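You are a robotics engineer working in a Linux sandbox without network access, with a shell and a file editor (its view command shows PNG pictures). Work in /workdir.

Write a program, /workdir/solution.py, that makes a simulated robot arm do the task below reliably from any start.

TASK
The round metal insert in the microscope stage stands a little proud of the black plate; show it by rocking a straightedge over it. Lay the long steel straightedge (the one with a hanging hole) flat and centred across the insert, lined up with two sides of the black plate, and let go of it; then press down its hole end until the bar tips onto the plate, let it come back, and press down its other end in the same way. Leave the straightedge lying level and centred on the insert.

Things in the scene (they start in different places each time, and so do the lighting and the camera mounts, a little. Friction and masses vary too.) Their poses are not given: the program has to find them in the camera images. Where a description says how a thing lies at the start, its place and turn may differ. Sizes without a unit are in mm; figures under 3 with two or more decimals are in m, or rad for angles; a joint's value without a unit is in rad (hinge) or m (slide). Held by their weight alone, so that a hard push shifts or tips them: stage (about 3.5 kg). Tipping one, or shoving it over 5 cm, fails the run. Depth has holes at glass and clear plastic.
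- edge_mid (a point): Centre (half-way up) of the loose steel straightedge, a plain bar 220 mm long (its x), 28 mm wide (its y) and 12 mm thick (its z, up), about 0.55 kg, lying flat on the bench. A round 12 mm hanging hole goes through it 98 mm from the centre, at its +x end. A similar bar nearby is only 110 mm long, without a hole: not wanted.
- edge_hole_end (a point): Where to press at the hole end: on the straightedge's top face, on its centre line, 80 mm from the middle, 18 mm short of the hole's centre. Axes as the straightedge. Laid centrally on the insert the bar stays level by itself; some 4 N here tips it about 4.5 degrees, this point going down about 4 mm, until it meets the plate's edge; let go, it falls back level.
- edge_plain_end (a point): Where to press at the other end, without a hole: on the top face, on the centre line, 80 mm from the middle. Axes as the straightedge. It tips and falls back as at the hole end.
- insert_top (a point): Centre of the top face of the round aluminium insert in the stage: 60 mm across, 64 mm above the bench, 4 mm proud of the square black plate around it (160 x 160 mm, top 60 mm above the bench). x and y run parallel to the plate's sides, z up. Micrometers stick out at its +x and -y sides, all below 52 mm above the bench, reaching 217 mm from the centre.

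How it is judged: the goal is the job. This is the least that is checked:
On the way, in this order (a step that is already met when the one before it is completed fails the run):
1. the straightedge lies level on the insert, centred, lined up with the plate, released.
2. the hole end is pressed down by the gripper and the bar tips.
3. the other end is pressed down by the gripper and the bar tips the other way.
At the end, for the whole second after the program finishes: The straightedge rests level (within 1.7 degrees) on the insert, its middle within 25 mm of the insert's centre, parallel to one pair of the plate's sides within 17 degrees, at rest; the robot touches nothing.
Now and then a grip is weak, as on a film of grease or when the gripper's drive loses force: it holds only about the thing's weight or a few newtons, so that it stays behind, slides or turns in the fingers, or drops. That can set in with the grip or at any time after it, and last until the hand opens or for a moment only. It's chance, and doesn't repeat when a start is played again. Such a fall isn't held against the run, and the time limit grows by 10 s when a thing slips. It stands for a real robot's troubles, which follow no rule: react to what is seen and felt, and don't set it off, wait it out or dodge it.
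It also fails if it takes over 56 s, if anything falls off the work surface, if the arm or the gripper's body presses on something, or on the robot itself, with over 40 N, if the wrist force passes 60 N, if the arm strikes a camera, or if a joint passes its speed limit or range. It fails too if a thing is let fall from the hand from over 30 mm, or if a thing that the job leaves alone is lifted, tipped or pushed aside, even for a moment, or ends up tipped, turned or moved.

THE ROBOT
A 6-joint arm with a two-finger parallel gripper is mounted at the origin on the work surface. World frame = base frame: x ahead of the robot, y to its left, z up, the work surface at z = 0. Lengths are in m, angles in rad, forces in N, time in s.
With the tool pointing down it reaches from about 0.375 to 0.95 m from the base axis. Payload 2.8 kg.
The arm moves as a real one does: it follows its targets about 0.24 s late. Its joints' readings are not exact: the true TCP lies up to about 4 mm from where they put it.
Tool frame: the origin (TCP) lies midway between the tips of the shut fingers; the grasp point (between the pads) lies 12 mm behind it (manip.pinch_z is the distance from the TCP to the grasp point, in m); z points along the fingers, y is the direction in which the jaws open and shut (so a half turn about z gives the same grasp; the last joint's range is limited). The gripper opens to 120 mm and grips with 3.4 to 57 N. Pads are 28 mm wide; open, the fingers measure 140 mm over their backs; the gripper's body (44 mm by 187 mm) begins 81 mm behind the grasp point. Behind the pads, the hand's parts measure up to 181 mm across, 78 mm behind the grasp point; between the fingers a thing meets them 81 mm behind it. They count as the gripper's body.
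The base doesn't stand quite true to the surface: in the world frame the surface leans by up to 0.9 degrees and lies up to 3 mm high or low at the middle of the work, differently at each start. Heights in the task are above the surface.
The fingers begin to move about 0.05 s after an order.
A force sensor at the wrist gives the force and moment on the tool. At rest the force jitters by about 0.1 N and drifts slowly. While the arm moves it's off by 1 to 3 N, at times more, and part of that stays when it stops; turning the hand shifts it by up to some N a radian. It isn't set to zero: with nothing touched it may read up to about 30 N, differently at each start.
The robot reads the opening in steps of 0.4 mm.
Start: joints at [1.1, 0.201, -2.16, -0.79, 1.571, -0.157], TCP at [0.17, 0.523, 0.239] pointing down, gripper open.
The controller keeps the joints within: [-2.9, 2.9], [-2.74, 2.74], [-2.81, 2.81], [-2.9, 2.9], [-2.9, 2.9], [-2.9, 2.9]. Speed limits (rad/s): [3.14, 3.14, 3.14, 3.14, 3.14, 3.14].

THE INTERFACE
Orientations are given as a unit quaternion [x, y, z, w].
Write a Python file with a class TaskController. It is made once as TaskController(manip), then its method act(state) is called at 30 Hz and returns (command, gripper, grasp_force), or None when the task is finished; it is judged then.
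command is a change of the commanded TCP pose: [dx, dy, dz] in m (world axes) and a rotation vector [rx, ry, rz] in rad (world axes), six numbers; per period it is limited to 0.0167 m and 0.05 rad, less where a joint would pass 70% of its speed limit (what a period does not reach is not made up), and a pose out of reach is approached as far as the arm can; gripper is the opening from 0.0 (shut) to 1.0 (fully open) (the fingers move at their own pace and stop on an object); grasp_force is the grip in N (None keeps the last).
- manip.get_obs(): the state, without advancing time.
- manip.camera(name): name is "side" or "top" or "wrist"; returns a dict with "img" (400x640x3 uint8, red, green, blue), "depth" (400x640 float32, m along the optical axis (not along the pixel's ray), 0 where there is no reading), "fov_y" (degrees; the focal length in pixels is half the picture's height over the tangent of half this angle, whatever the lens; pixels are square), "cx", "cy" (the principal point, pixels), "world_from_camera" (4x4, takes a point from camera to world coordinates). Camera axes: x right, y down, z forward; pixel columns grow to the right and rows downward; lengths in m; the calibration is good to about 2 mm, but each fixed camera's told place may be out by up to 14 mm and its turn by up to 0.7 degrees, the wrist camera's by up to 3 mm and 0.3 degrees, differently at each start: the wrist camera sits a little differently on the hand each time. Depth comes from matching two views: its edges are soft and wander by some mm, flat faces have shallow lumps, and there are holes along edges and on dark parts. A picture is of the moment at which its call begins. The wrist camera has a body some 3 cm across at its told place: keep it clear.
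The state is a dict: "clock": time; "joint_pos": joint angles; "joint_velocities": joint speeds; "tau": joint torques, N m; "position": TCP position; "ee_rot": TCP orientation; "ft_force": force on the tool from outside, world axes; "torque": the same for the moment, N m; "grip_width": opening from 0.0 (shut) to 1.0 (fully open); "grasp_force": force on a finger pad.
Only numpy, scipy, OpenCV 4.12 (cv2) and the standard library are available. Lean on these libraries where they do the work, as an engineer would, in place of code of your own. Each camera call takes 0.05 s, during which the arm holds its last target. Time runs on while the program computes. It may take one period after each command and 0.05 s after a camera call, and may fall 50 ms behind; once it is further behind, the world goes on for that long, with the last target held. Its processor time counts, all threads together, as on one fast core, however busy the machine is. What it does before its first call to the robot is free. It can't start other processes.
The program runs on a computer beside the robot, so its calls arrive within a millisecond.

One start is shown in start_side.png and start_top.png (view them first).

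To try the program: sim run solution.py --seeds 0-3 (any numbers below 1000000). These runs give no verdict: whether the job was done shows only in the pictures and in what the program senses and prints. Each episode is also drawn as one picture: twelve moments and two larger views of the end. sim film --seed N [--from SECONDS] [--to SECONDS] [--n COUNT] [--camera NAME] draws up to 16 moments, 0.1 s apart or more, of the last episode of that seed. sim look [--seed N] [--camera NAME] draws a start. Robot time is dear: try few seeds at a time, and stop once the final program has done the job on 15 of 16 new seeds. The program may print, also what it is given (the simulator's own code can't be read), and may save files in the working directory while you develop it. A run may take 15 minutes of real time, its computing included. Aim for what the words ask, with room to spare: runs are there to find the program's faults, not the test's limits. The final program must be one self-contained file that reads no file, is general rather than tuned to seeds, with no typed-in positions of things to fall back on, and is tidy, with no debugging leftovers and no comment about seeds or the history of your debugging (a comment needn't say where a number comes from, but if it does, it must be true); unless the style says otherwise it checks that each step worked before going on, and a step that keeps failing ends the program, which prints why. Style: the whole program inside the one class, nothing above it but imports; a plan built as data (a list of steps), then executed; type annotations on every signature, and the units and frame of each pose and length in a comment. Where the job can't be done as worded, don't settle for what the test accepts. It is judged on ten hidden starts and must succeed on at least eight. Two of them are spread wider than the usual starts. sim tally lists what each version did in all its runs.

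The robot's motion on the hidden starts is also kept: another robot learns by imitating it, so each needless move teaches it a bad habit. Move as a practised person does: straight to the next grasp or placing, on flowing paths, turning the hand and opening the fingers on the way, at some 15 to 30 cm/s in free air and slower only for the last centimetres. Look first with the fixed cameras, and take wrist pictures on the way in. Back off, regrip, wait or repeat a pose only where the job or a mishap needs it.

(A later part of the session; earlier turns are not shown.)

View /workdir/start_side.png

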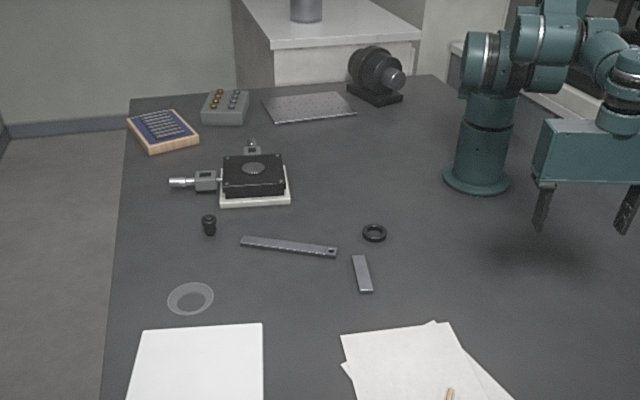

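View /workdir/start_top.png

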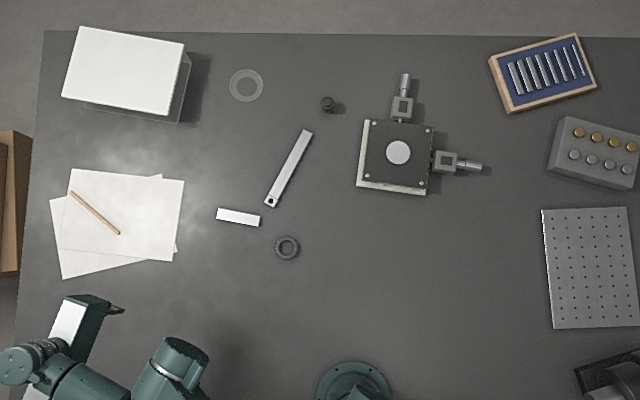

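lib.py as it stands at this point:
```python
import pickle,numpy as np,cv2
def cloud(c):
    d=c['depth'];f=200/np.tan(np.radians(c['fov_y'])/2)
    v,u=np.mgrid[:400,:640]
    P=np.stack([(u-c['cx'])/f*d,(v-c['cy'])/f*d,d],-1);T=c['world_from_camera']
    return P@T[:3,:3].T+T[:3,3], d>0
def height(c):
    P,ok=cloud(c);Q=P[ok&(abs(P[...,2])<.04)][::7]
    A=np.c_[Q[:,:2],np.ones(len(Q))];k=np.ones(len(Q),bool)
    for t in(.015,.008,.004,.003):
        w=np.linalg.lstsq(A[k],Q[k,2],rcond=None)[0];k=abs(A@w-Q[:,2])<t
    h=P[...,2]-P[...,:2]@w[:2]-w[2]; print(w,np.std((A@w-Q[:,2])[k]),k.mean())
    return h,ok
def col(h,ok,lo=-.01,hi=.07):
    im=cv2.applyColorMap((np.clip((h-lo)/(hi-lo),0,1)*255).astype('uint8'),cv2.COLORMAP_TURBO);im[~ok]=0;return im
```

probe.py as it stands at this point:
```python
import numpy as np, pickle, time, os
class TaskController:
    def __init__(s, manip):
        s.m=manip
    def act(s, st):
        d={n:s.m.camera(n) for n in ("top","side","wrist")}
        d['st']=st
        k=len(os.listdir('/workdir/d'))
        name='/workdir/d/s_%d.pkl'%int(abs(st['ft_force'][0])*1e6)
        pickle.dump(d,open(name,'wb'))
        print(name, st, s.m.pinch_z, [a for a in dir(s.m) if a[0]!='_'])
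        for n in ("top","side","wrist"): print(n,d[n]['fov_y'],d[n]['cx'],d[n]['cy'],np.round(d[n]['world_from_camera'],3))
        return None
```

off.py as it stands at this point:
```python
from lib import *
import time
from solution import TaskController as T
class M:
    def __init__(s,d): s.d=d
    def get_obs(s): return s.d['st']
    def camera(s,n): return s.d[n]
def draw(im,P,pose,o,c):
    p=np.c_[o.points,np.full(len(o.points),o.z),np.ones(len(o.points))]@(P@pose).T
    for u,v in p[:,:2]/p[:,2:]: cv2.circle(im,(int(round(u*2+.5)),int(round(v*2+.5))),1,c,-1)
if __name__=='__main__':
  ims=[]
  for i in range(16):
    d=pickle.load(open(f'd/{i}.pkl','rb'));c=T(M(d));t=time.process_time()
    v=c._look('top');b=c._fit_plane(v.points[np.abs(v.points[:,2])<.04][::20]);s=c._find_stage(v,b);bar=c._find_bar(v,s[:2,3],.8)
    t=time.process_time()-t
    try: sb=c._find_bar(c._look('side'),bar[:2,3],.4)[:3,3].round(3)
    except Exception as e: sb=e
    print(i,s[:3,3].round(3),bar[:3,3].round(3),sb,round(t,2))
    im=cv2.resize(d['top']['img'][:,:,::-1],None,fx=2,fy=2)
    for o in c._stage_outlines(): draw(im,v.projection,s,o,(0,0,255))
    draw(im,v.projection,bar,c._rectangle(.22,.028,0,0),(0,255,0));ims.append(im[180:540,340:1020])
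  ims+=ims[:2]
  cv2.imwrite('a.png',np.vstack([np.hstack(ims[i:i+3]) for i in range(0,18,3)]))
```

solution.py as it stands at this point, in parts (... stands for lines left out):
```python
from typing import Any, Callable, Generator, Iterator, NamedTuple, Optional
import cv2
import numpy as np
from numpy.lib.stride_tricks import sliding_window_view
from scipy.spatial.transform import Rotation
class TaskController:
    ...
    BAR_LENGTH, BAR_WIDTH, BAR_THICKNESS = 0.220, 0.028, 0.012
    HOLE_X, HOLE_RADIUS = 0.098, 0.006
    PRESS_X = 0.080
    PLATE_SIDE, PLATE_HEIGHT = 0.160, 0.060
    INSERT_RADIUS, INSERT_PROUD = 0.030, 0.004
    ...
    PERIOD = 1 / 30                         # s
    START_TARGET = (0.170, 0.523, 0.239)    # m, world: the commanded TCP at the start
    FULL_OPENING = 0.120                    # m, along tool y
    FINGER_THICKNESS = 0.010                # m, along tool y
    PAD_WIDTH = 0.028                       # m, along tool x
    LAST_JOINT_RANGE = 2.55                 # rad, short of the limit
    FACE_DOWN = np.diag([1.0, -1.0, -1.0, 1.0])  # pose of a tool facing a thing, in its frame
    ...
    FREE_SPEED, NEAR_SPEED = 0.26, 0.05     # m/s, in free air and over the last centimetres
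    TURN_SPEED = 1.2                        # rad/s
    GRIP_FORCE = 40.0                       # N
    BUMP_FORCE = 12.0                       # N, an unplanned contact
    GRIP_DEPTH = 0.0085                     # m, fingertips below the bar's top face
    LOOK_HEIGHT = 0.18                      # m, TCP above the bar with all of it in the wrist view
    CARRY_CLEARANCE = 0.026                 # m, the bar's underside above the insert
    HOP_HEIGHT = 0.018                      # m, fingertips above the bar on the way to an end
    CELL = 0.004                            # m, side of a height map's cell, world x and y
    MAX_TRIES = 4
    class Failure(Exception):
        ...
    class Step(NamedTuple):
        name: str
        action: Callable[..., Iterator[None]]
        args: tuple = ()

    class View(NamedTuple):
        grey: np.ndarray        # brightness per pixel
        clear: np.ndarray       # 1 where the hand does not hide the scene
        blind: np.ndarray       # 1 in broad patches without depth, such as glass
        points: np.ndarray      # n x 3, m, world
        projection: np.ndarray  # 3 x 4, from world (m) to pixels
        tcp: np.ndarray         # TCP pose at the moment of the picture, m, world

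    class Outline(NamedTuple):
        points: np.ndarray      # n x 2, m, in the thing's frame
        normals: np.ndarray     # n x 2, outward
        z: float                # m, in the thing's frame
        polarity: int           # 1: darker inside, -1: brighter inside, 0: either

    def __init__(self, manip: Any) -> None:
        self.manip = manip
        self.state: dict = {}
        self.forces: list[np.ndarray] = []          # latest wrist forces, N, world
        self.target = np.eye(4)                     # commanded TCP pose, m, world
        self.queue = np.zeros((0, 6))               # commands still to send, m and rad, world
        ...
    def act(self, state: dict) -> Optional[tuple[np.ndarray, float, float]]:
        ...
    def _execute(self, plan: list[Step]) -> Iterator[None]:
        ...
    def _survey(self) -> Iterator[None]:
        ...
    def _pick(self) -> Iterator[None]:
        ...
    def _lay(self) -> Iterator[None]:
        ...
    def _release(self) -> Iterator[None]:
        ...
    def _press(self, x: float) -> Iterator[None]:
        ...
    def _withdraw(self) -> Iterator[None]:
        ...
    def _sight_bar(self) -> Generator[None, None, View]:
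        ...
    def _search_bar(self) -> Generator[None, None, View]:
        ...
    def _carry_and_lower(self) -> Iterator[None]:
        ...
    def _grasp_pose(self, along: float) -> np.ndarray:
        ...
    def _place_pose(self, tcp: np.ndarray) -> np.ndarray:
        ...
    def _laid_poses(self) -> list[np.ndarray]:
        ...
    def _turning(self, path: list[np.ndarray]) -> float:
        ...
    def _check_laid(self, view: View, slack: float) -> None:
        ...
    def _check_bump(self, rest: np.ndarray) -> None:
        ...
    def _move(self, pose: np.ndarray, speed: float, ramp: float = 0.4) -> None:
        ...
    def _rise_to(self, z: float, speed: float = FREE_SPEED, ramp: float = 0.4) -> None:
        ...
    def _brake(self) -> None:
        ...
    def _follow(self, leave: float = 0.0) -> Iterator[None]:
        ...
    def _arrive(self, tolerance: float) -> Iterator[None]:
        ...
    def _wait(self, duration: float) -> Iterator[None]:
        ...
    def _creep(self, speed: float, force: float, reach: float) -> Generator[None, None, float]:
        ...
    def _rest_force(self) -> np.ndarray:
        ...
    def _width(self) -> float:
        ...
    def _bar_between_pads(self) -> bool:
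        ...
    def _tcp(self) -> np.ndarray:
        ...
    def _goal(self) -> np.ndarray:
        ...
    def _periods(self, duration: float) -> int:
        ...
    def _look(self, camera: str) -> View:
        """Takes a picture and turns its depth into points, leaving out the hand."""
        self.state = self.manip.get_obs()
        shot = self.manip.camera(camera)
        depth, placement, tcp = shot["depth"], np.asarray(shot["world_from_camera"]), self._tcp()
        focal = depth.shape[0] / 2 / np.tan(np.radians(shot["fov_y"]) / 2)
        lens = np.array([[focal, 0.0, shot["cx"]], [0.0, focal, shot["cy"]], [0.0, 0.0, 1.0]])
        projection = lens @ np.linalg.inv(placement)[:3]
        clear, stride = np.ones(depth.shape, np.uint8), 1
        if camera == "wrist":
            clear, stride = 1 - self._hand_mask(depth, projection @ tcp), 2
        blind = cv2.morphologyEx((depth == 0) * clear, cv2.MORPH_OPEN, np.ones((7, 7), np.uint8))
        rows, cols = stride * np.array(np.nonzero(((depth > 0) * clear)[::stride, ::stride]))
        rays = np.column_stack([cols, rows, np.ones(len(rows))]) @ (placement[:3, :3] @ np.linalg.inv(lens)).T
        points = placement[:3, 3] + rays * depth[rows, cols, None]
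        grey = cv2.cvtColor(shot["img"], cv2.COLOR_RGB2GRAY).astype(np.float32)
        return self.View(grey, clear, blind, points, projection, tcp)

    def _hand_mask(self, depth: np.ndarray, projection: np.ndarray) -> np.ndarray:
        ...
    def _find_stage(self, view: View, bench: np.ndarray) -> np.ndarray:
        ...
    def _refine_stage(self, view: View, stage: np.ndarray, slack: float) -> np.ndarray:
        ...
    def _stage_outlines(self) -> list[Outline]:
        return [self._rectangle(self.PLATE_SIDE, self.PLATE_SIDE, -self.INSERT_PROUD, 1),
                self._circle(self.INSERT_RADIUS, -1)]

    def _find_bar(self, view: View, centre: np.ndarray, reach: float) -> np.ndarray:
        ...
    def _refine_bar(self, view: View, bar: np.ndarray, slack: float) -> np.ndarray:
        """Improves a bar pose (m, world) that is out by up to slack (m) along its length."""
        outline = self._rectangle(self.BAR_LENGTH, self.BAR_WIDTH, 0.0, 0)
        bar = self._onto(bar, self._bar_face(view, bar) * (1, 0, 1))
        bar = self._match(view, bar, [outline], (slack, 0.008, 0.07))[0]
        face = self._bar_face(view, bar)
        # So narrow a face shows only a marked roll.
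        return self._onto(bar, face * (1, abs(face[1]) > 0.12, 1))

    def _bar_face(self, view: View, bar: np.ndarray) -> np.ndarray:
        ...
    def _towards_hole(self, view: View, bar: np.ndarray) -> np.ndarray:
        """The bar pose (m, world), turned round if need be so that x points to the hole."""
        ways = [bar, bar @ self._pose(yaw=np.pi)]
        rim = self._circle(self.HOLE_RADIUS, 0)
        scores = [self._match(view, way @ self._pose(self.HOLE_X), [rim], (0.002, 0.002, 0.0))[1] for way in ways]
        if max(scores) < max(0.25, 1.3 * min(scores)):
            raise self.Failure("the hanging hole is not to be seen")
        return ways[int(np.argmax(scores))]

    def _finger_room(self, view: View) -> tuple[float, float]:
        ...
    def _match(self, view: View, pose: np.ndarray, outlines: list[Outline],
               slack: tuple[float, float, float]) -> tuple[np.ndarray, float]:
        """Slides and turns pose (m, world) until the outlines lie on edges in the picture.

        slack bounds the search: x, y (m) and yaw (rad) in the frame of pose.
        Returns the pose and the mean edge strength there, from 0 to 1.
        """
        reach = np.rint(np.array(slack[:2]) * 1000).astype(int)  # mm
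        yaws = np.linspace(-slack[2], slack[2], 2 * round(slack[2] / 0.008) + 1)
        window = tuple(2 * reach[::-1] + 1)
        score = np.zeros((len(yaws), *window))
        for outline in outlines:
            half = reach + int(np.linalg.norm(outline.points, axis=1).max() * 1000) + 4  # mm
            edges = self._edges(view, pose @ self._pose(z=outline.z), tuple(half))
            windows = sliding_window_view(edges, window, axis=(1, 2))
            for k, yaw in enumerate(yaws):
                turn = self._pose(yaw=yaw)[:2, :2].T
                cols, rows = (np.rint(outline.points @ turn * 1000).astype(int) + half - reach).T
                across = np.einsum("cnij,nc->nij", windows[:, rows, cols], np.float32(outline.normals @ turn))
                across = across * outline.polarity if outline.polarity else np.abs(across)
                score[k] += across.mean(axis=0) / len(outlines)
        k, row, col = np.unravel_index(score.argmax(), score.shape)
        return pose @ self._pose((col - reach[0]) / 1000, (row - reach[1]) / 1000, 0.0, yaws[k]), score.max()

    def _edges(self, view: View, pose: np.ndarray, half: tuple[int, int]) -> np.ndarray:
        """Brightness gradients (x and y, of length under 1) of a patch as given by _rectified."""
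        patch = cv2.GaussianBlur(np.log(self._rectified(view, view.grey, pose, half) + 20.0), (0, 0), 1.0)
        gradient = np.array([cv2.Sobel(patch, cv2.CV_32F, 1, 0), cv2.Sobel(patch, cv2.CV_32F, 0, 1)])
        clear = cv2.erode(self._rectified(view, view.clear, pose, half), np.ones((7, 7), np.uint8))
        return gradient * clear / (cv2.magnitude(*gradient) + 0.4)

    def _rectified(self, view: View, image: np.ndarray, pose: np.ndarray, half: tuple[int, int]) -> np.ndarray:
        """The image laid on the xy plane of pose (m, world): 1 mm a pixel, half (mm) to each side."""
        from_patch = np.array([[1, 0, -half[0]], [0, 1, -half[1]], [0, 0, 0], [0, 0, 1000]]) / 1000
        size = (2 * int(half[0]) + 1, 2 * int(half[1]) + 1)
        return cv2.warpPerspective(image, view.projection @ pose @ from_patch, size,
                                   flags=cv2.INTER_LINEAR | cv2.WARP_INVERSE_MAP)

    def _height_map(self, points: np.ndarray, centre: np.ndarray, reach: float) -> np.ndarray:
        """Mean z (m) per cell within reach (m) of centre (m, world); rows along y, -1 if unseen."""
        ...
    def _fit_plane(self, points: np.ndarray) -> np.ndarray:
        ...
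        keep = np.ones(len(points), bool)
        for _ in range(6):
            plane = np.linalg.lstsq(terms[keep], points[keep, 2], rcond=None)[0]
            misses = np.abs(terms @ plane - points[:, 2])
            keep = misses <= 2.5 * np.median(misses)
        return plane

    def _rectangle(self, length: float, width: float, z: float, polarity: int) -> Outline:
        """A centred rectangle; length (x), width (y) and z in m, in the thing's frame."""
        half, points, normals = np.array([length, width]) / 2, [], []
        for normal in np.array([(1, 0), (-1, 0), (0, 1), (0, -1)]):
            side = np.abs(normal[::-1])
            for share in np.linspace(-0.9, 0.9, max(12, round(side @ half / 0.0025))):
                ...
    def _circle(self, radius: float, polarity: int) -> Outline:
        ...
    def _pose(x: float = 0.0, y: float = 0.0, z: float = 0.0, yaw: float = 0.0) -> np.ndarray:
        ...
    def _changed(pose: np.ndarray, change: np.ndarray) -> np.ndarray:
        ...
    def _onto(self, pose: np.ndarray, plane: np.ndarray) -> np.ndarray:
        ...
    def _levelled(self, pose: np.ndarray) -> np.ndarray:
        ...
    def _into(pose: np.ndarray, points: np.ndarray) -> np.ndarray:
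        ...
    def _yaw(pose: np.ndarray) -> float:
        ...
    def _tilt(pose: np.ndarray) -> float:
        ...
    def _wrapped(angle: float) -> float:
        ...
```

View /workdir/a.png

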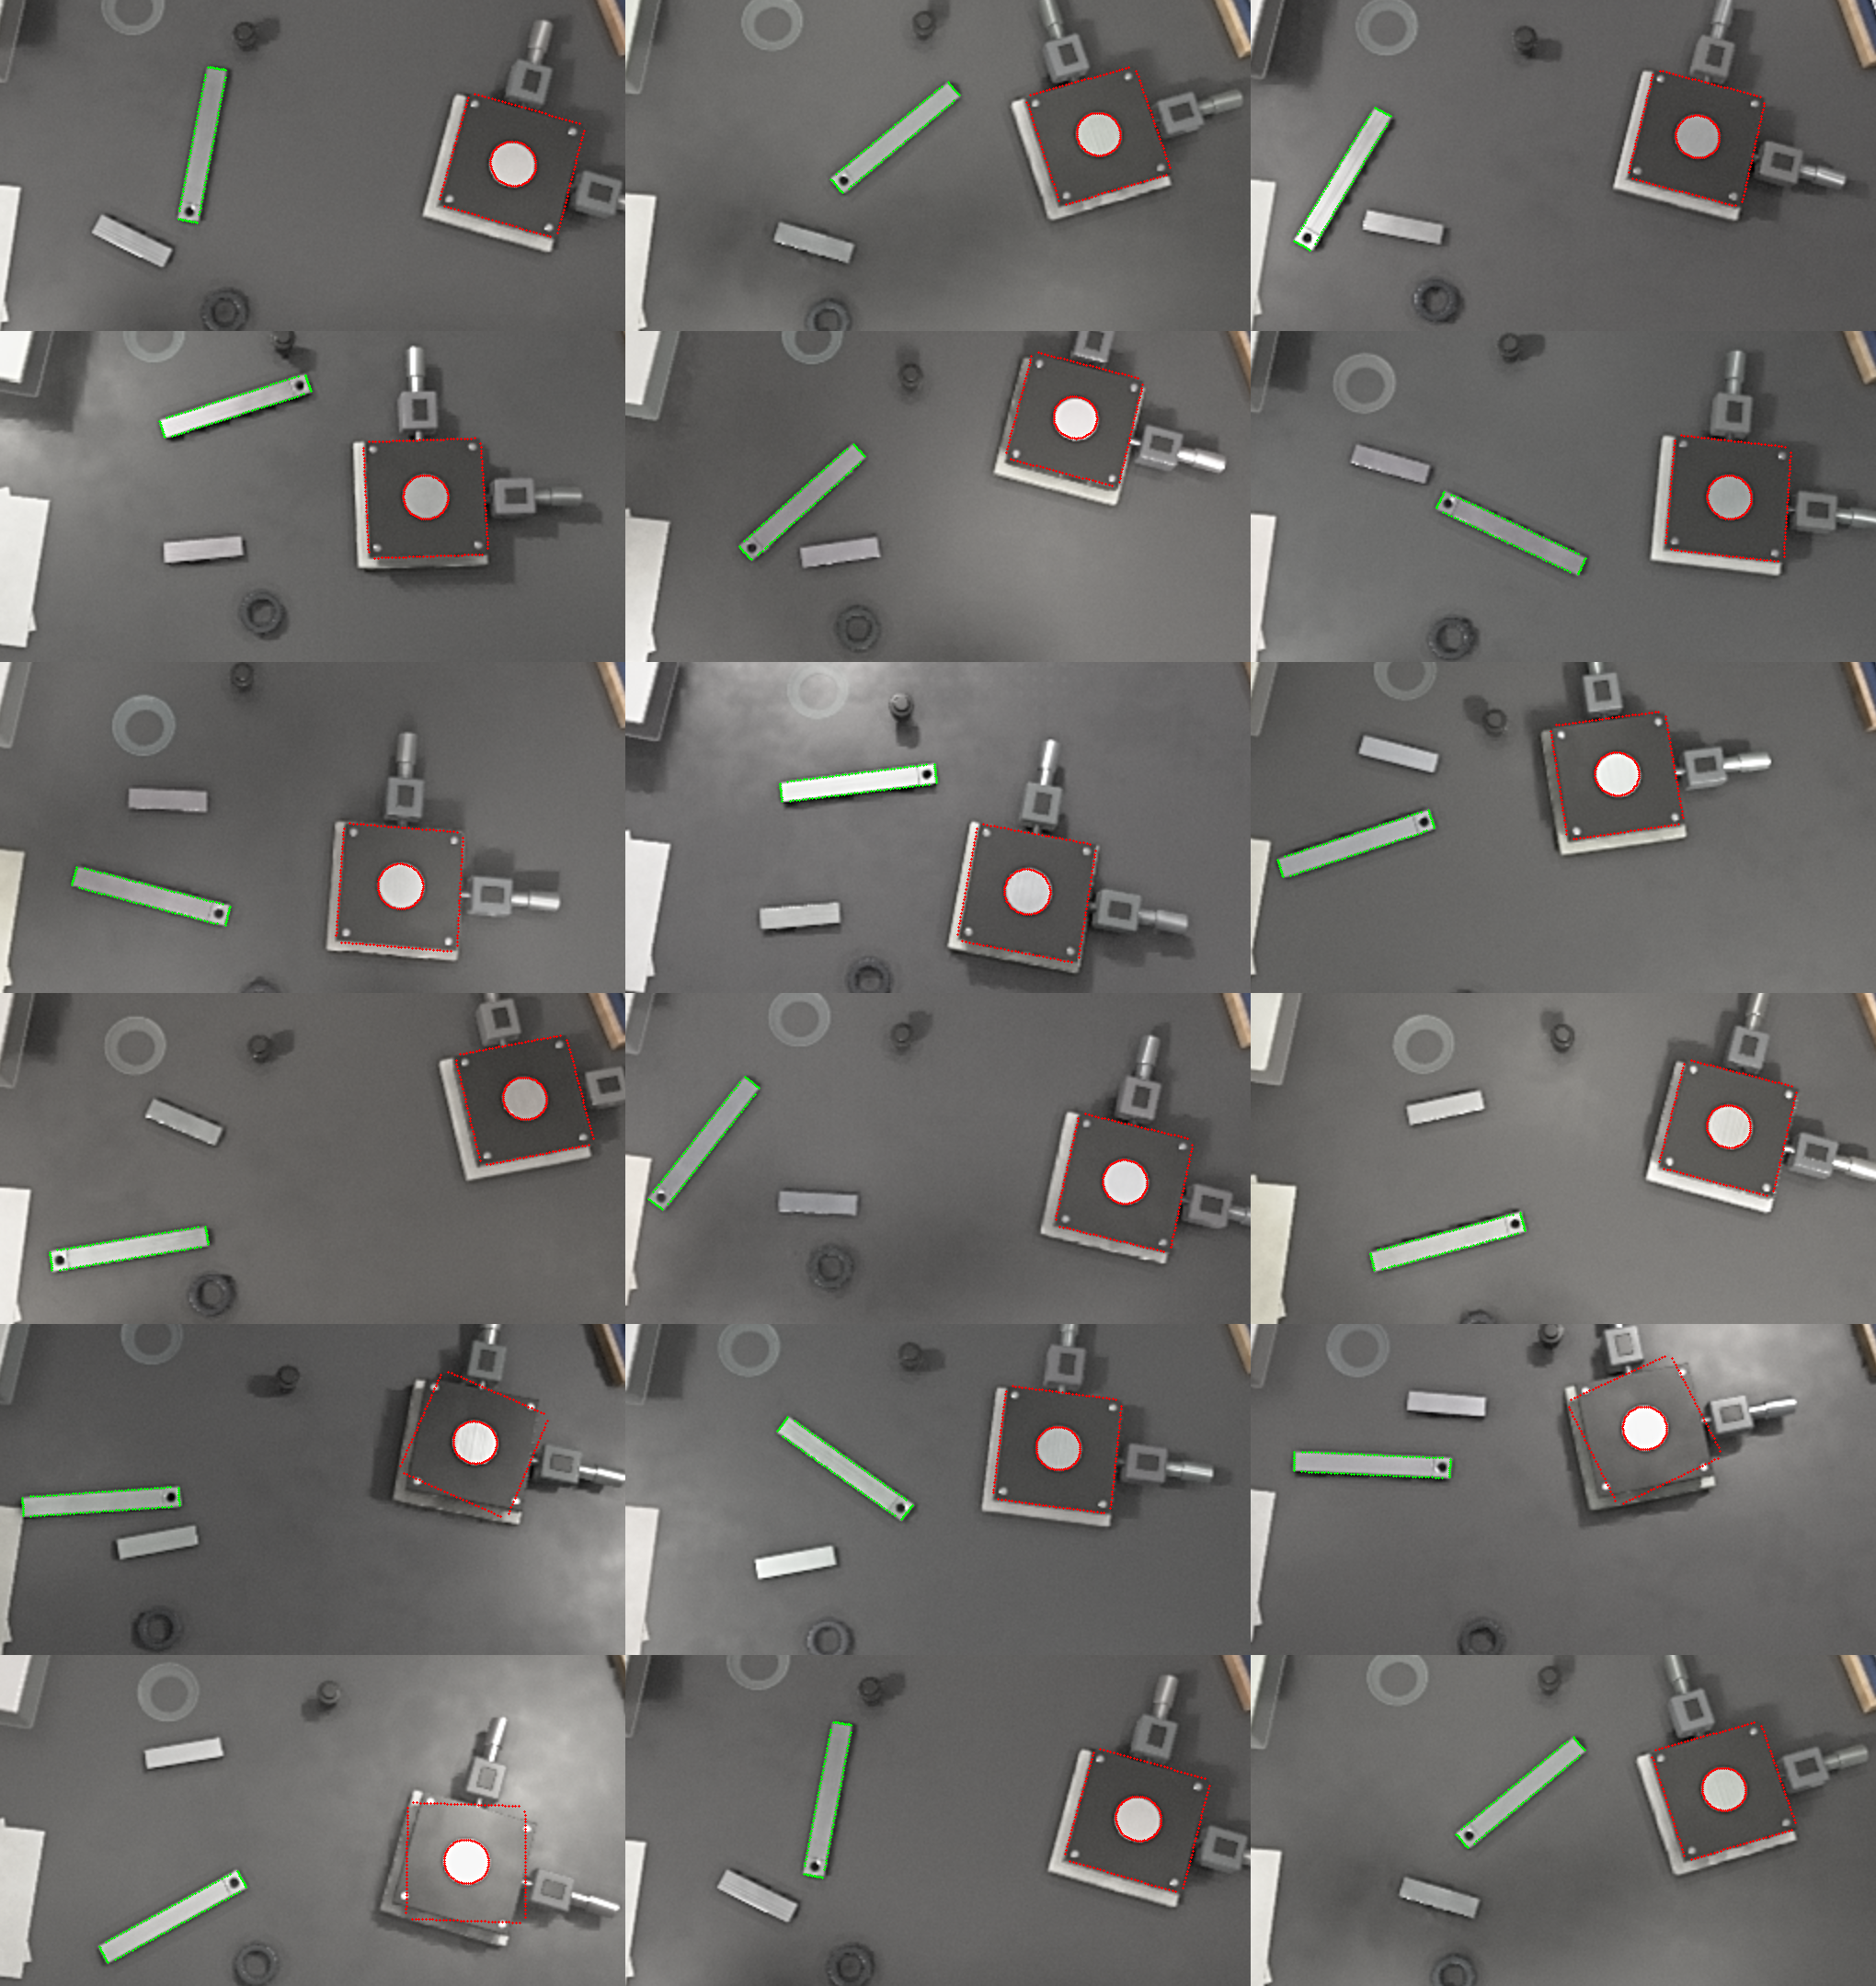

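```bash
cd /workdir; python3 - <<'E'
s=open('solution.py').read()
def r(a,b):
    global s
    assert s.count(a)==1,a
    s=s.replace(a,b)
r("        clear: np.ndarray       # 1 where the hand","        height: np.ndarray      # world z per pixel, m; -1 without depth\n        clear: np.ndarray       # 1 where the hand")
r("""        polarity: int           # 1: darker inside, -1: brighter inside, 0: either
""","""        cue: str                # inside, it is "higher", "brighter" or just of a "different" shade
""")
r("""        return self.View(grey, clear,""","""        return self.View(grey, height, clear,""")
r("""        rays = np.column_stack([cols, rows, np.ones(len(rows))]) @ (placement[:3, :3] @ np.linalg.inv(lens)).T
        points = placement[:3, 3] + rays * depth[rows, cols, None]
""","""        to_ray = placement[:3, :3] @ np.linalg.inv(lens)
        rays = np.column_stack([cols, rows, np.ones(len(rows))]) @ to_ray.T
        points = placement[:3, 3] + rays * depth[rows, cols, None]
        v, u = np.indices(depth.shape, sparse=True)
        height = placement[2, 3] + depth * (to_ray[2, 0] * u + to_ray[2, 1] * v + to_ray[2, 2])
        height = cv2.medianBlur(np.where(depth > 0, height, -1.0).astype(np.float32), 3)
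""")
r("""-self.INSERT_PROUD, 1),
                self._circle(self.INSERT_RADIUS, -1)]""","""-self.INSERT_PROUD, "higher"),
                self._circle(self.INSERT_RADIUS, "brighter")]""")
r("self.BAR_WIDTH, 0.0, 0)",'self.BAR_WIDTH, 0.0, "different")')
r("self.HOLE_RADIUS, 0)",'self.HOLE_RADIUS, "different")')
r("pose @ self._pose(z=outline.z), tuple(half))","pose @ self._pose(z=outline.z), tuple(half), outline.cue)")
r("across * outline.polarity if outline.polarity else np.abs(across)",'np.abs(across) if outline.cue == "different" else -across')
r('''half: tuple[int, int]) -> np.ndarray:
        """Brightness gradients (x and y, of length under 1) of a patch as given by _rectified."""
        patch = cv2.GaussianBlur(np.log(self._rectified(view, view.grey, pose, half) + 20.0), (0, 0), 1.0)
''','''half: tuple[int, int], cue: str) -> np.ndarray:
        """The cue's gradients (x and y, of length under 1) in a patch as given by _rectified."""
        if cue == "higher":
            high = self._rectified(view, view.height, pose, half) > pose[2, 3] - 0.011
            patch = cv2.GaussianBlur(np.float32(0.3 * high), (0, 0), 2.5)
        else:
            patch = cv2.GaussianBlur(np.log(self._rectified(view, view.grey, pose, half) + 20.0), (0, 0), 1.0)
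''')
s=s.replace("polarity: int","cue: str").replace("polarity)","cue)")
open('solution.py','w').write(s)
E
sed -i 's/,0,0),(0,255/,0,"different"),(0,255/' off.py; OMP_NUM_THREADS=1 python3 off.py >/dev/null
cat > tail.py <<'E'

import pickle, time
_Base = TaskController
class _M:
    def __init__(s,m,c): s.m=m; s.c=c
    def get_obs(s): return s.m.get_obs()
    def camera(s,n):
        d=s.m.camera(n); s.c.P.append(dict(name=n,cam=d,st=s.c.state,fits=[],bar=s.c.bar.copy(),stage=s.c.stage.copy(),held=s.c.held)); return d
class TaskController(_Base):
    def __init__(s,m):
        s.P=[];s.L=[];s.cur=''
        super().__init__(_M(m,s))
    def _match(s,view,pose,outl,slack):
        r=super()._match(view,pose,outl,slack)
        s.P[-1]['fits'].append((view.projection,r[0].copy(),[tuple(o) for o in outl],r[1],pose.copy())); return r
    def _execute(s,plan):
        def w(st):
            def f(*a):
                s.cur=st.name; yield from st.action(*a)
            return st._replace(action=f)
        return super()._execute([w(p) for p in plan])
    def _creep(s,*a):
        t=s.state['clock'];z=yield from super()._creep(*a)
        ref=s.bar[2,3] if s.held is None else s._place_pose(s._tcp())[2,3]
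        s.note.append('%s %.2f-%.2f dz%.1f'%(s.cur[:7],t,s.state['clock'],(z-ref)*1e3)); return z
    note=None
    def _check_laid(s,*a):
        try: super()._check_laid(*a)
        finally:
            o=np.linalg.inv(s.stage)@s.bar
            s.note.append('LAID %s tilt%.1f skew%.1f'%(np.round(o[:3,3]*1e3,1),np.degrees(o[2,0]),np.degrees(s._wrapped(4*s._yaw(o))/4)))
    def act(s,st):
        if s.note is None: s.note=[]; s.id=int(abs(st['ft_force'][0])*1e6)
        try: r=super().act(st)
        except Exception:
            import traceback; print(traceback.format_exc()); r=None
        if st['clock']>54: r=None
        r=s.hack(st,r)
        s.L.append((st,s.target.copy(),s.cur,s.opening))
        if r is None:
            print(' | '.join(s.note)); n='/workdir/d/s_%d.pkl'%s.id; print(n); pickle.dump((s.L,s.P),open(n,'wb'))
        return r
    def hack(s,st,r): return r
E
cat > go.sh <<'E'
cat solution.py tail.py $2 > dev.py; sim run dev.py --seeds $1 > out.txt; grep -v -e /workdir/d/s_ -e printed: out.txt
python3 - <<'F'
import re,os
for b in re.split(r'(?m)^seed ',open('out.txt').read()):
    m=re.search(r'/workdir/d/s_\d+.pkl',b)
    if m: os.rename(m[0],'d/r%s.pkl'%re.match(r'\d+',b)[0])
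F
E
cat > show.py <<'E'
from lib import *
import sys
ims=[]
for sd in sys.argv[1:]:
  L,P=pickle.load(open(f'd/r{sd}.pkl','rb'))
  for p in P[1:]:
    im=p['cam']['img'][:,:,::-1].copy();t=f"{sd} t={p['st']['clock']:.1f}"
    for Pj,pose,ol,sc,prior in p['fits']:
        t+=' %.2f'%sc
        print(sd,'%.1f'%p['st']['clock'],len(ol[0][0]),(pose[:3,3]*1e3).round(1),'moved',((np.linalg.inv(prior)@pose)[:2,3]*1e3).round(),np.degrees(pose[:2,2]).round(1),round(sc,2))
        for o in ol:
            q=np.c_[o[0],np.full(len(o[0]),o[2]),np.ones(len(o[0]))]@(Pj@pose).T
            for u,v in (q[:,:2]/q[:,2:])[::2]: cv2.circle(im,(int(round(u)),int(round(v))),1,(0,0,255),-1)
    cv2.putText(im,t,(5,20),0,.6,(0,255,255),2);ims.append(im)
while len(ims)%4: ims.append(ims[0]*0)
cv2.imwrite('a.png',cv2.resize(np.vstack([np.hstack(ims[i:i+4]) for i in range(0,len(ims),4)]),None,fx=.78,fy=.78,interpolation=cv2.INTER_AREA))
E
cat > log.py <<'E'
from lib import *
import sys
np.set_printoptions(precision=1,suppress=True,linewidth=200,floatmode='fixed')
L,P=pickle.load(open(f'd/r{sys.argv[1]}.pkl','rb'));a,b,k=float(sys.argv[2]),float(sys.argv[3]),int(sys.argv[4])
for s,T,c,o in L[::k]:
    if a<=s['clock']<=b: print('%.2f'%s['clock'],c[:7],T[:3,3]*1e3,s['position']*1e3,s['ft_force']-L[0][0]['ft_force'],'%.1f %.0f'%(s['grip_width']*120,s['grasp_force']))
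E
bash go.sh 0-1; cp a.png b.png; python3 show.py 0 1
```

View /workdir/b.png

View /workdir/a.png

```text
seed 0: ran (18.9 s, 0.12 s of it while the program computed)
  peaks (forces smoothed over 0.04 s; joint_speed as a share of its limit): {'wrist_N': 13.96, 'joint_speed': 0.23}
    Done: the straightedge rocked both ways and lies level on the insert.
    lay 7.67-8.47 dz-0.0 | LAID [ 1.9 -1.3 12. ] tilt-0.0 skew-1.8 | press h 10.02-10.88 dz-0.9 | press h 10.88-11.75 dz-4.1 | press p 13.82-14.82 dz-1.7 | press p 14.82-15.82 dz-4.3 | LAID [ 0.9 -1.3 12.1] tilt0.1 skew-3.1
seed 1: ran (55.31 s, 0.14 s of it while the program computed)
  peaks (forces smoothed over 0.04 s; joint_speed as a share of its limit): {'wrist_N': 12.7, 'joint_speed': 0.3}
    17.6 s: 'withdraw' failed: the bar lies 19 mm off centre, tilted by 0.1 and askew by 1.8 degrees
    32.3 s: 'withdraw' failed: the bar lies 18 mm off centre, tilted by 0.0 and askew by 0.9 degrees
    46.9 s: 'withdraw' failed: the bar lies 18 mm off centre, tilted by 0.0 and askew by 1.3 degrees
    lay 7.26-8.12 dz-0.1 | LAID [ 2.2 -0.5 11.9] tilt-0.1 skew1.8 | press h 9.68-10.54 dz-0.9 | press h 10.54-11.57 dz-4.0 | press p 13.68-14.68 dz-1.2 | press p 14.68-15.84 dz-4.5 | LAID [  3.7 -18.5  11.9] tilt-0.1 skew1.8 | lay 22.16-22.96 dz-0.1 | LAID [ 1.2 -1.  11.9] tilt-0.0 skew1.8 | press h 24.51-25.34 dz-0.8 | press h 25.34-26.38 dz-4.0 | press p 28.48-29.51 dz-1.4 | press p 29.51-30.51 dz-4.5 | LAID [  2.7 -18.   11.9] tilt-0.0 skew0.9 | lay 36.83-37.69 dz-0.1 | LAID [ 1.2 -1.3 11.8] tilt0.0 skew0.9 | press h 39.24-40.14 dz-1.0 | press h 40.14-40.94 dz-3.9 | press p 43.04-44.04 dz-1.3 | press p 44.04-45.17 dz-4.5 | LAID [  2.5 -18.3  11.8] tilt0.0 skew1.3 | lay 51.49-52.33 dz-0.1 | LAID [ 2.2  0.7 11.9] tilt-0.0 skew1.8
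seed 0 drawn, picture: /workdir/pics/film_19_0.png
seed 1 drawn, picture: /workdir/pics/film_19_1.png
2 run
0 3.0 112 [600.9 186.3  17.2] moved [-2. -3.] [-0.2  0. ] 0.83
0 3.0 72 [504.2 202.4  17. ] moved [0. 0.] [-0.1  0. ] 0.88
0 3.0 72 [699.5 169.9  17.5] moved [ 2. -0.] [-0.1  0. ] 0.11
0 7.1 112 [ 553.2 -224.7  102.6] moved [0. 4.] [-0.1  0.1] 0.23
0 7.1 128 [ 557.9 -234.7   66.2] moved [-5. -5.] [-0.2 -0.4] 0.3
0 8.9 112 [ 558.6 -233.    78.1] moved [ 0. -2.] [-0.2 -0.3] 0.44
0 8.9 128 [ 556.9 -234.4   66.1] moved [0. 1.] [-0.2 -0.5] 0.21
0 17.6 112 [ 558.3 -234.    77.8] moved [0. 1.] [-0.2 -0.4] 0.54
0 17.6 128 [ 556.9 -234.4   65.7] moved [0. 0.] [-0.3 -0.4] 0.44
1 3.1 112 [621.1  97.1  13.2] moved [4. 2.] [ 0.  -0.1] 0.79
1 3.1 72 [558.2 172.3  13.3] moved [-0.  0.] [ 0.1 -0.1] 0.82
1 3.1 72 [681.8  21.4  13. ] moved [-1. -2.] [ 0.1 -0.1] 0.05
1 6.7 112 [ 603.9 -176.2  101.6] moved [0. 2.] [-0.  -0.1] 0.22
1 6.7 128 [ 605.5 -182.8   65.4] moved [-1.  0.] [0.4 0.3] 0.19
1 8.6 112 [ 607.8 -182.6   77.2] moved [-0. -2.] [0.3 0.3] 0.43
1 8.6 128 [ 605.5 -182.8   65.3] moved [-0.  0.] [0.4 0.3] 0.21
1 17.6 112 [ 613.4 -199.8   77. ] moved [-18.   0.] [0.3 0.4] 0.48
1 17.6 128 [ 604.6 -183.1   65. ] moved [-1.  0.] [0.5 0.3] 0.42
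1 18.9 112 [ 609.1 -183.3   77.4] moved [ 9. -1.] [-0.   0.1] 0.7
1 18.9 72 [579.5 -89.8  77. ] moved [-0.  0.] [-0.1  0.2] 0.63
1 18.9 72 [ 636.7 -277.3   77.7] moved [ 0. -2.] [-0.1  0.2] 0.03
1 21.6 112 [ 604.3 -182.7  100.7] moved [0. 1.] [0.4 0.2] 0.22
1 21.6 128 [ 605.5 -182.8   65.3] moved [1. 0.] [0.4 0.4] 0.22
1 23.4 112 [ 606.8 -182.5   77.1] moved [ 0. -1.] [0.4 0.3] 0.41
1 23.4 128 [ 605.2 -181.9   65.3] moved [-0.  1.] [0.5 0.3] 0.21
1 32.3 112 [ 612.2 -199.6   76.9] moved [-18.  -0.] [0.4 0.4] 0.49
1 32.3 128 [ 604.5 -183.1   65. ] moved [-1. -1.] [0.5 0.4] 0.42
1 33.6 112 [ 607.9 -183.2   77.3] moved [1. 3.] [-0.   0.1] 0.71
1 33.6 72 [580.2 -88.1  77.2] moved [1. 0.] [-0.   0.1] 0.64
1 33.6 72 [ 635.9 -276.    77.4] moved [-1.  1.] [-0.   0.1] 0.03
1 36.3 112 [ 604.3 -182.9  101.2] moved [0. 1.] [0.3 0.4] 0.22
1 36.3 128 [ 605.5 -182.8   65.3] moved [1. 0.] [0.5 0.4] 0.23
1 38.1 112 [ 606.9 -182.7   77.1] moved [-0. -1.] [0.4 0.3] 0.41
1 38.1 128 [ 605.2 -181.9   65.3] moved [0. 1.] [0.5 0.4] 0.21
1 46.9 112 [ 612.  -200.    76.9] moved [-18.   0.] [0.4 0.4] 0.48
1 46.9 128 [ 604.5 -183.1   65. ] moved [-1. -1.] [0.4 0.4] 0.42
1 48.3 112 [ 608.4 -182.2   77.3] moved [2. 2.] [-0.1  0.2] 0.71
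1 48.3 72 [580.3 -88.3  77. ] moved [0. 0.] [-0.1  0.2] 0.66
1 48.3 72 [ 636.5 -276.1   77.6] moved [0. 0.] [-0.1  0.2] 0.03
1 50.9 112 [ 604.4 -182.   101. ] moved [0. 1.] [0.3 0.3] 0.22
1 50.9 128 [ 605.2 -181.9   65.3] moved [1. 1.] [0.5 0.2] 0.22
1 52.8 112 [ 606.5 -181.8   77.1] moved [ 0. -1.] [0.4 0.3] 0.41
1 52.8 128 [ 604.5 -183.1   65.3] moved [-1. -1.] [0.4 0.3] 0.21
```

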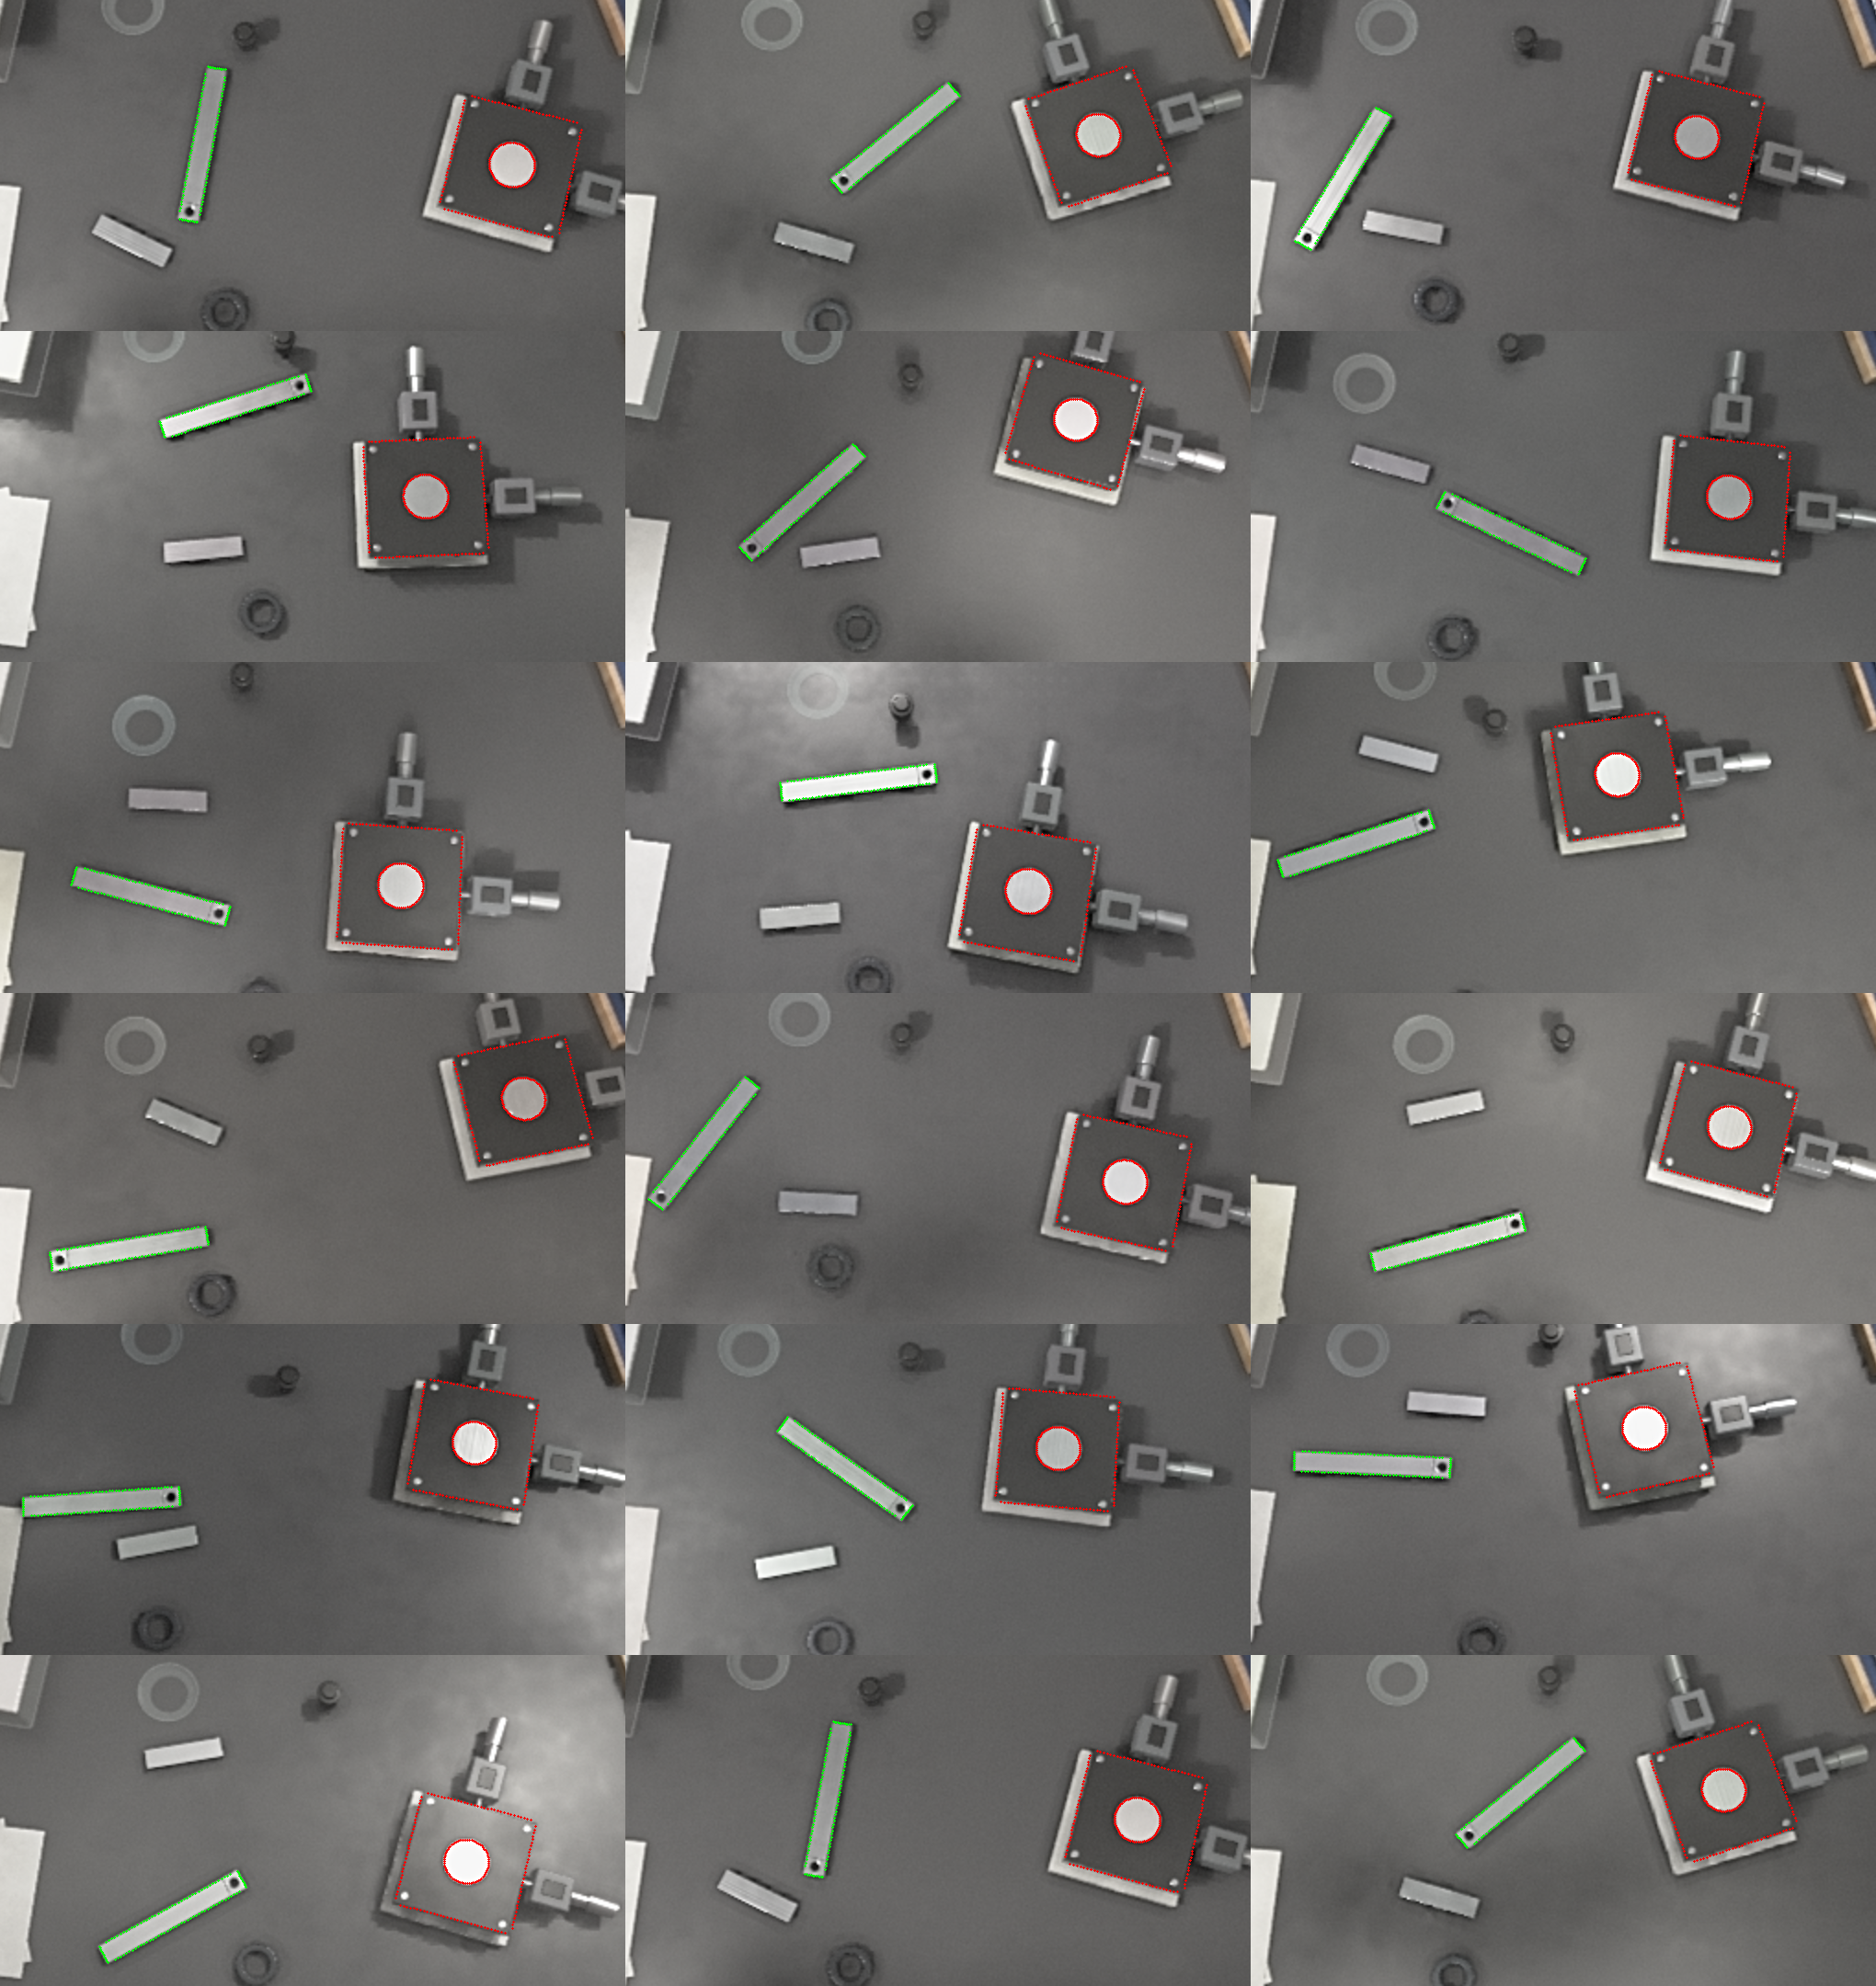

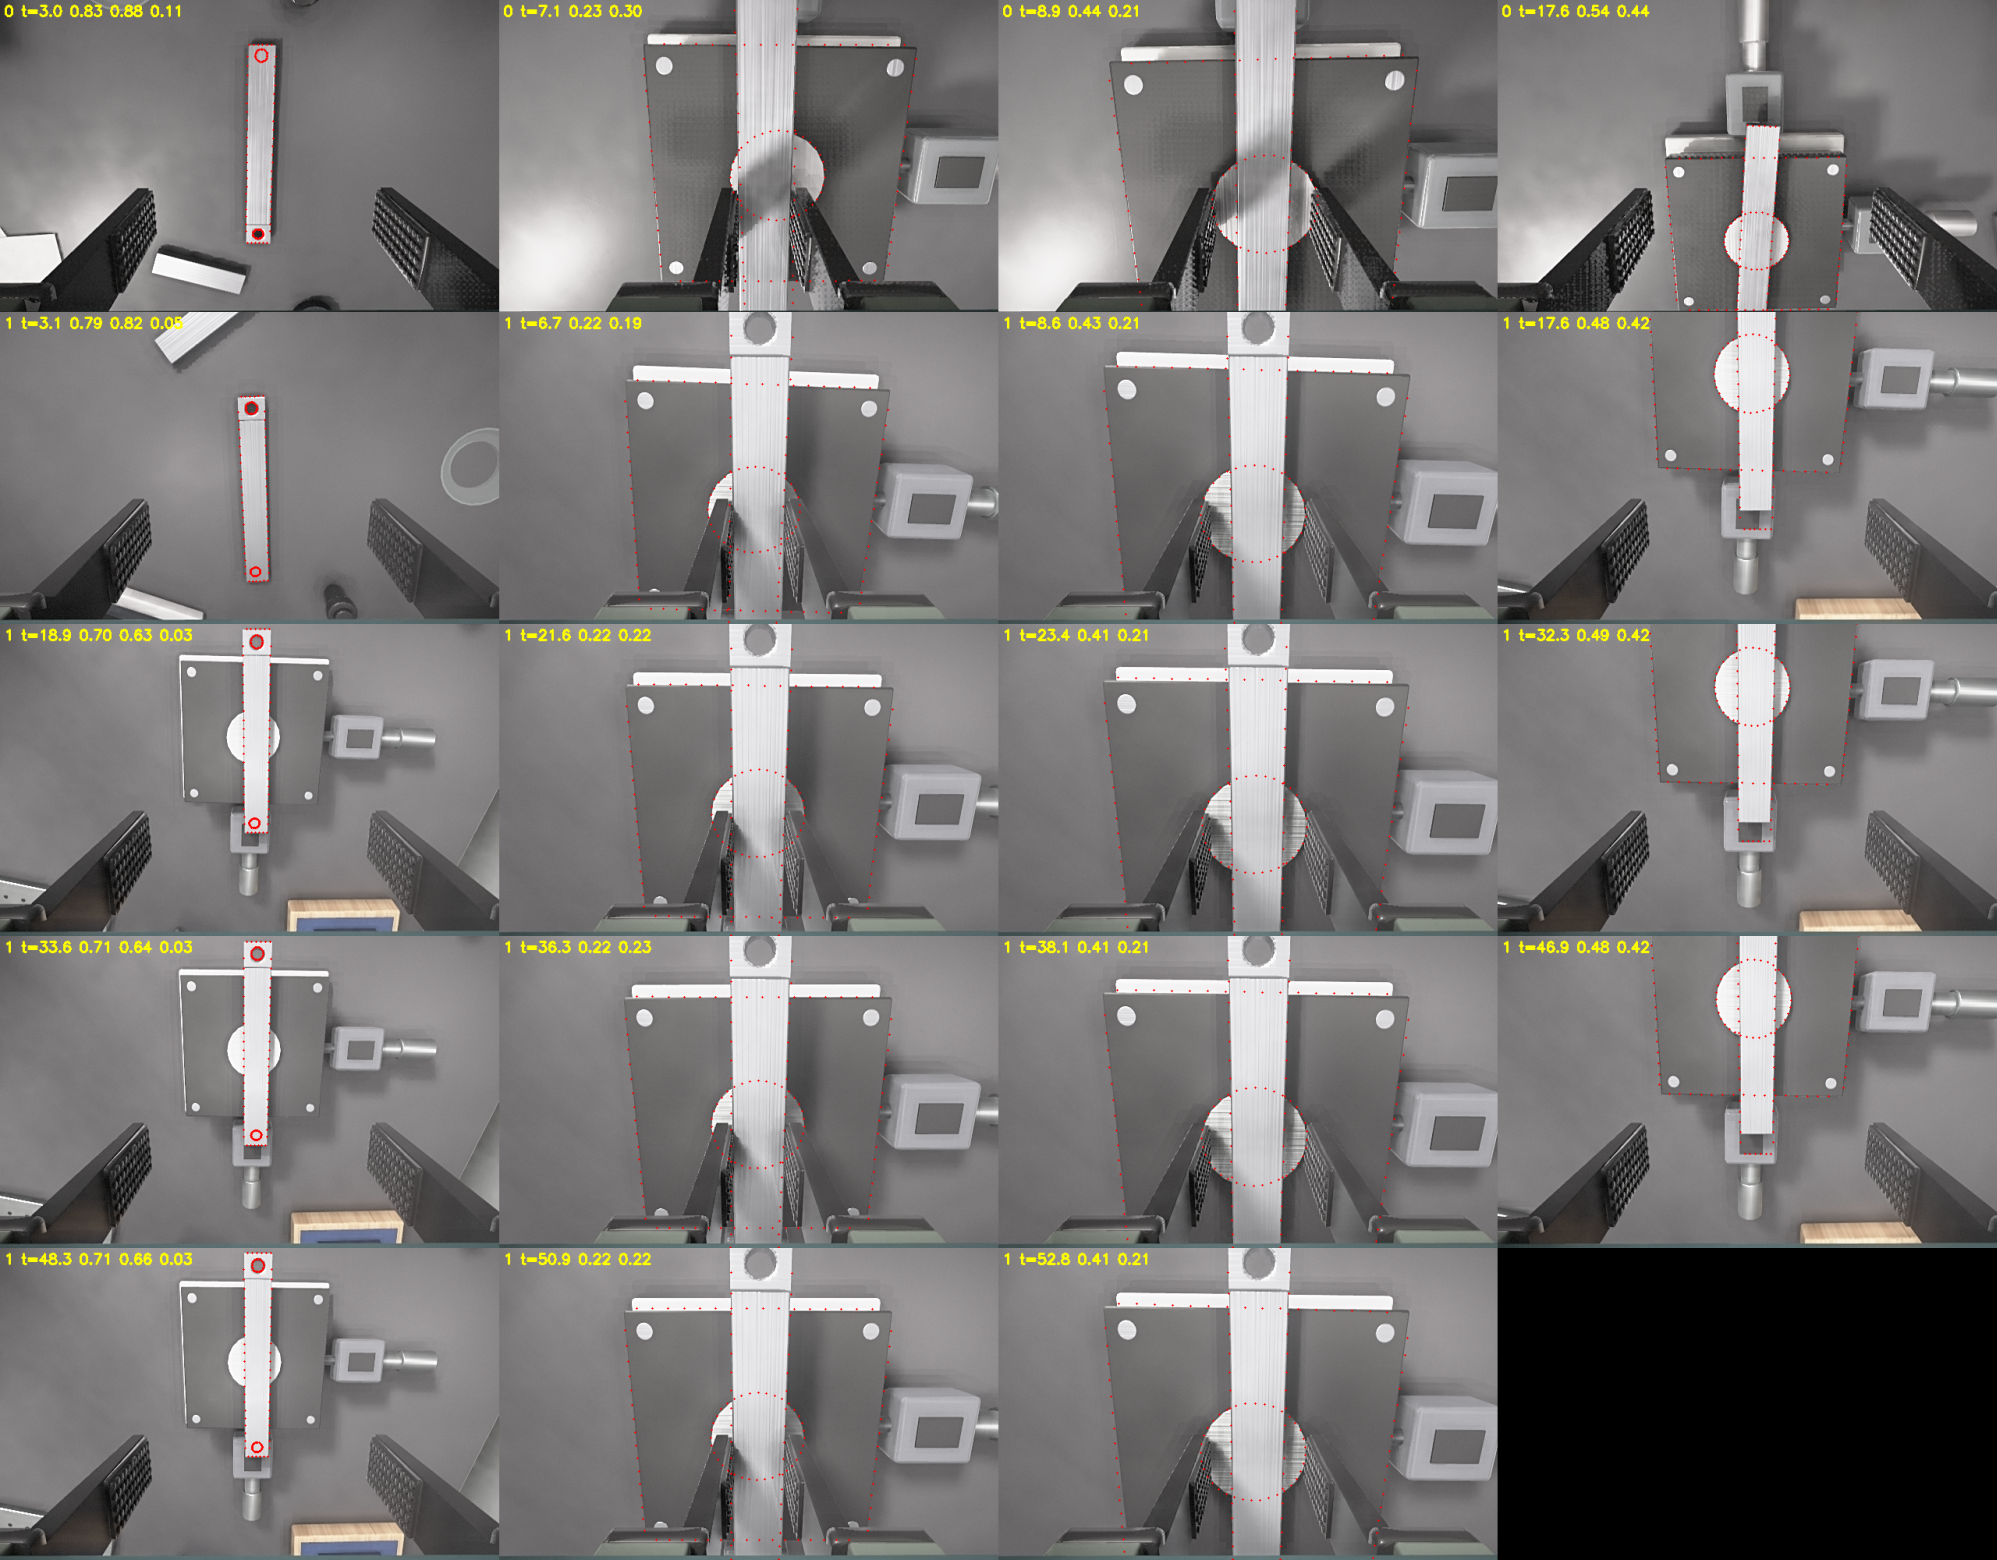

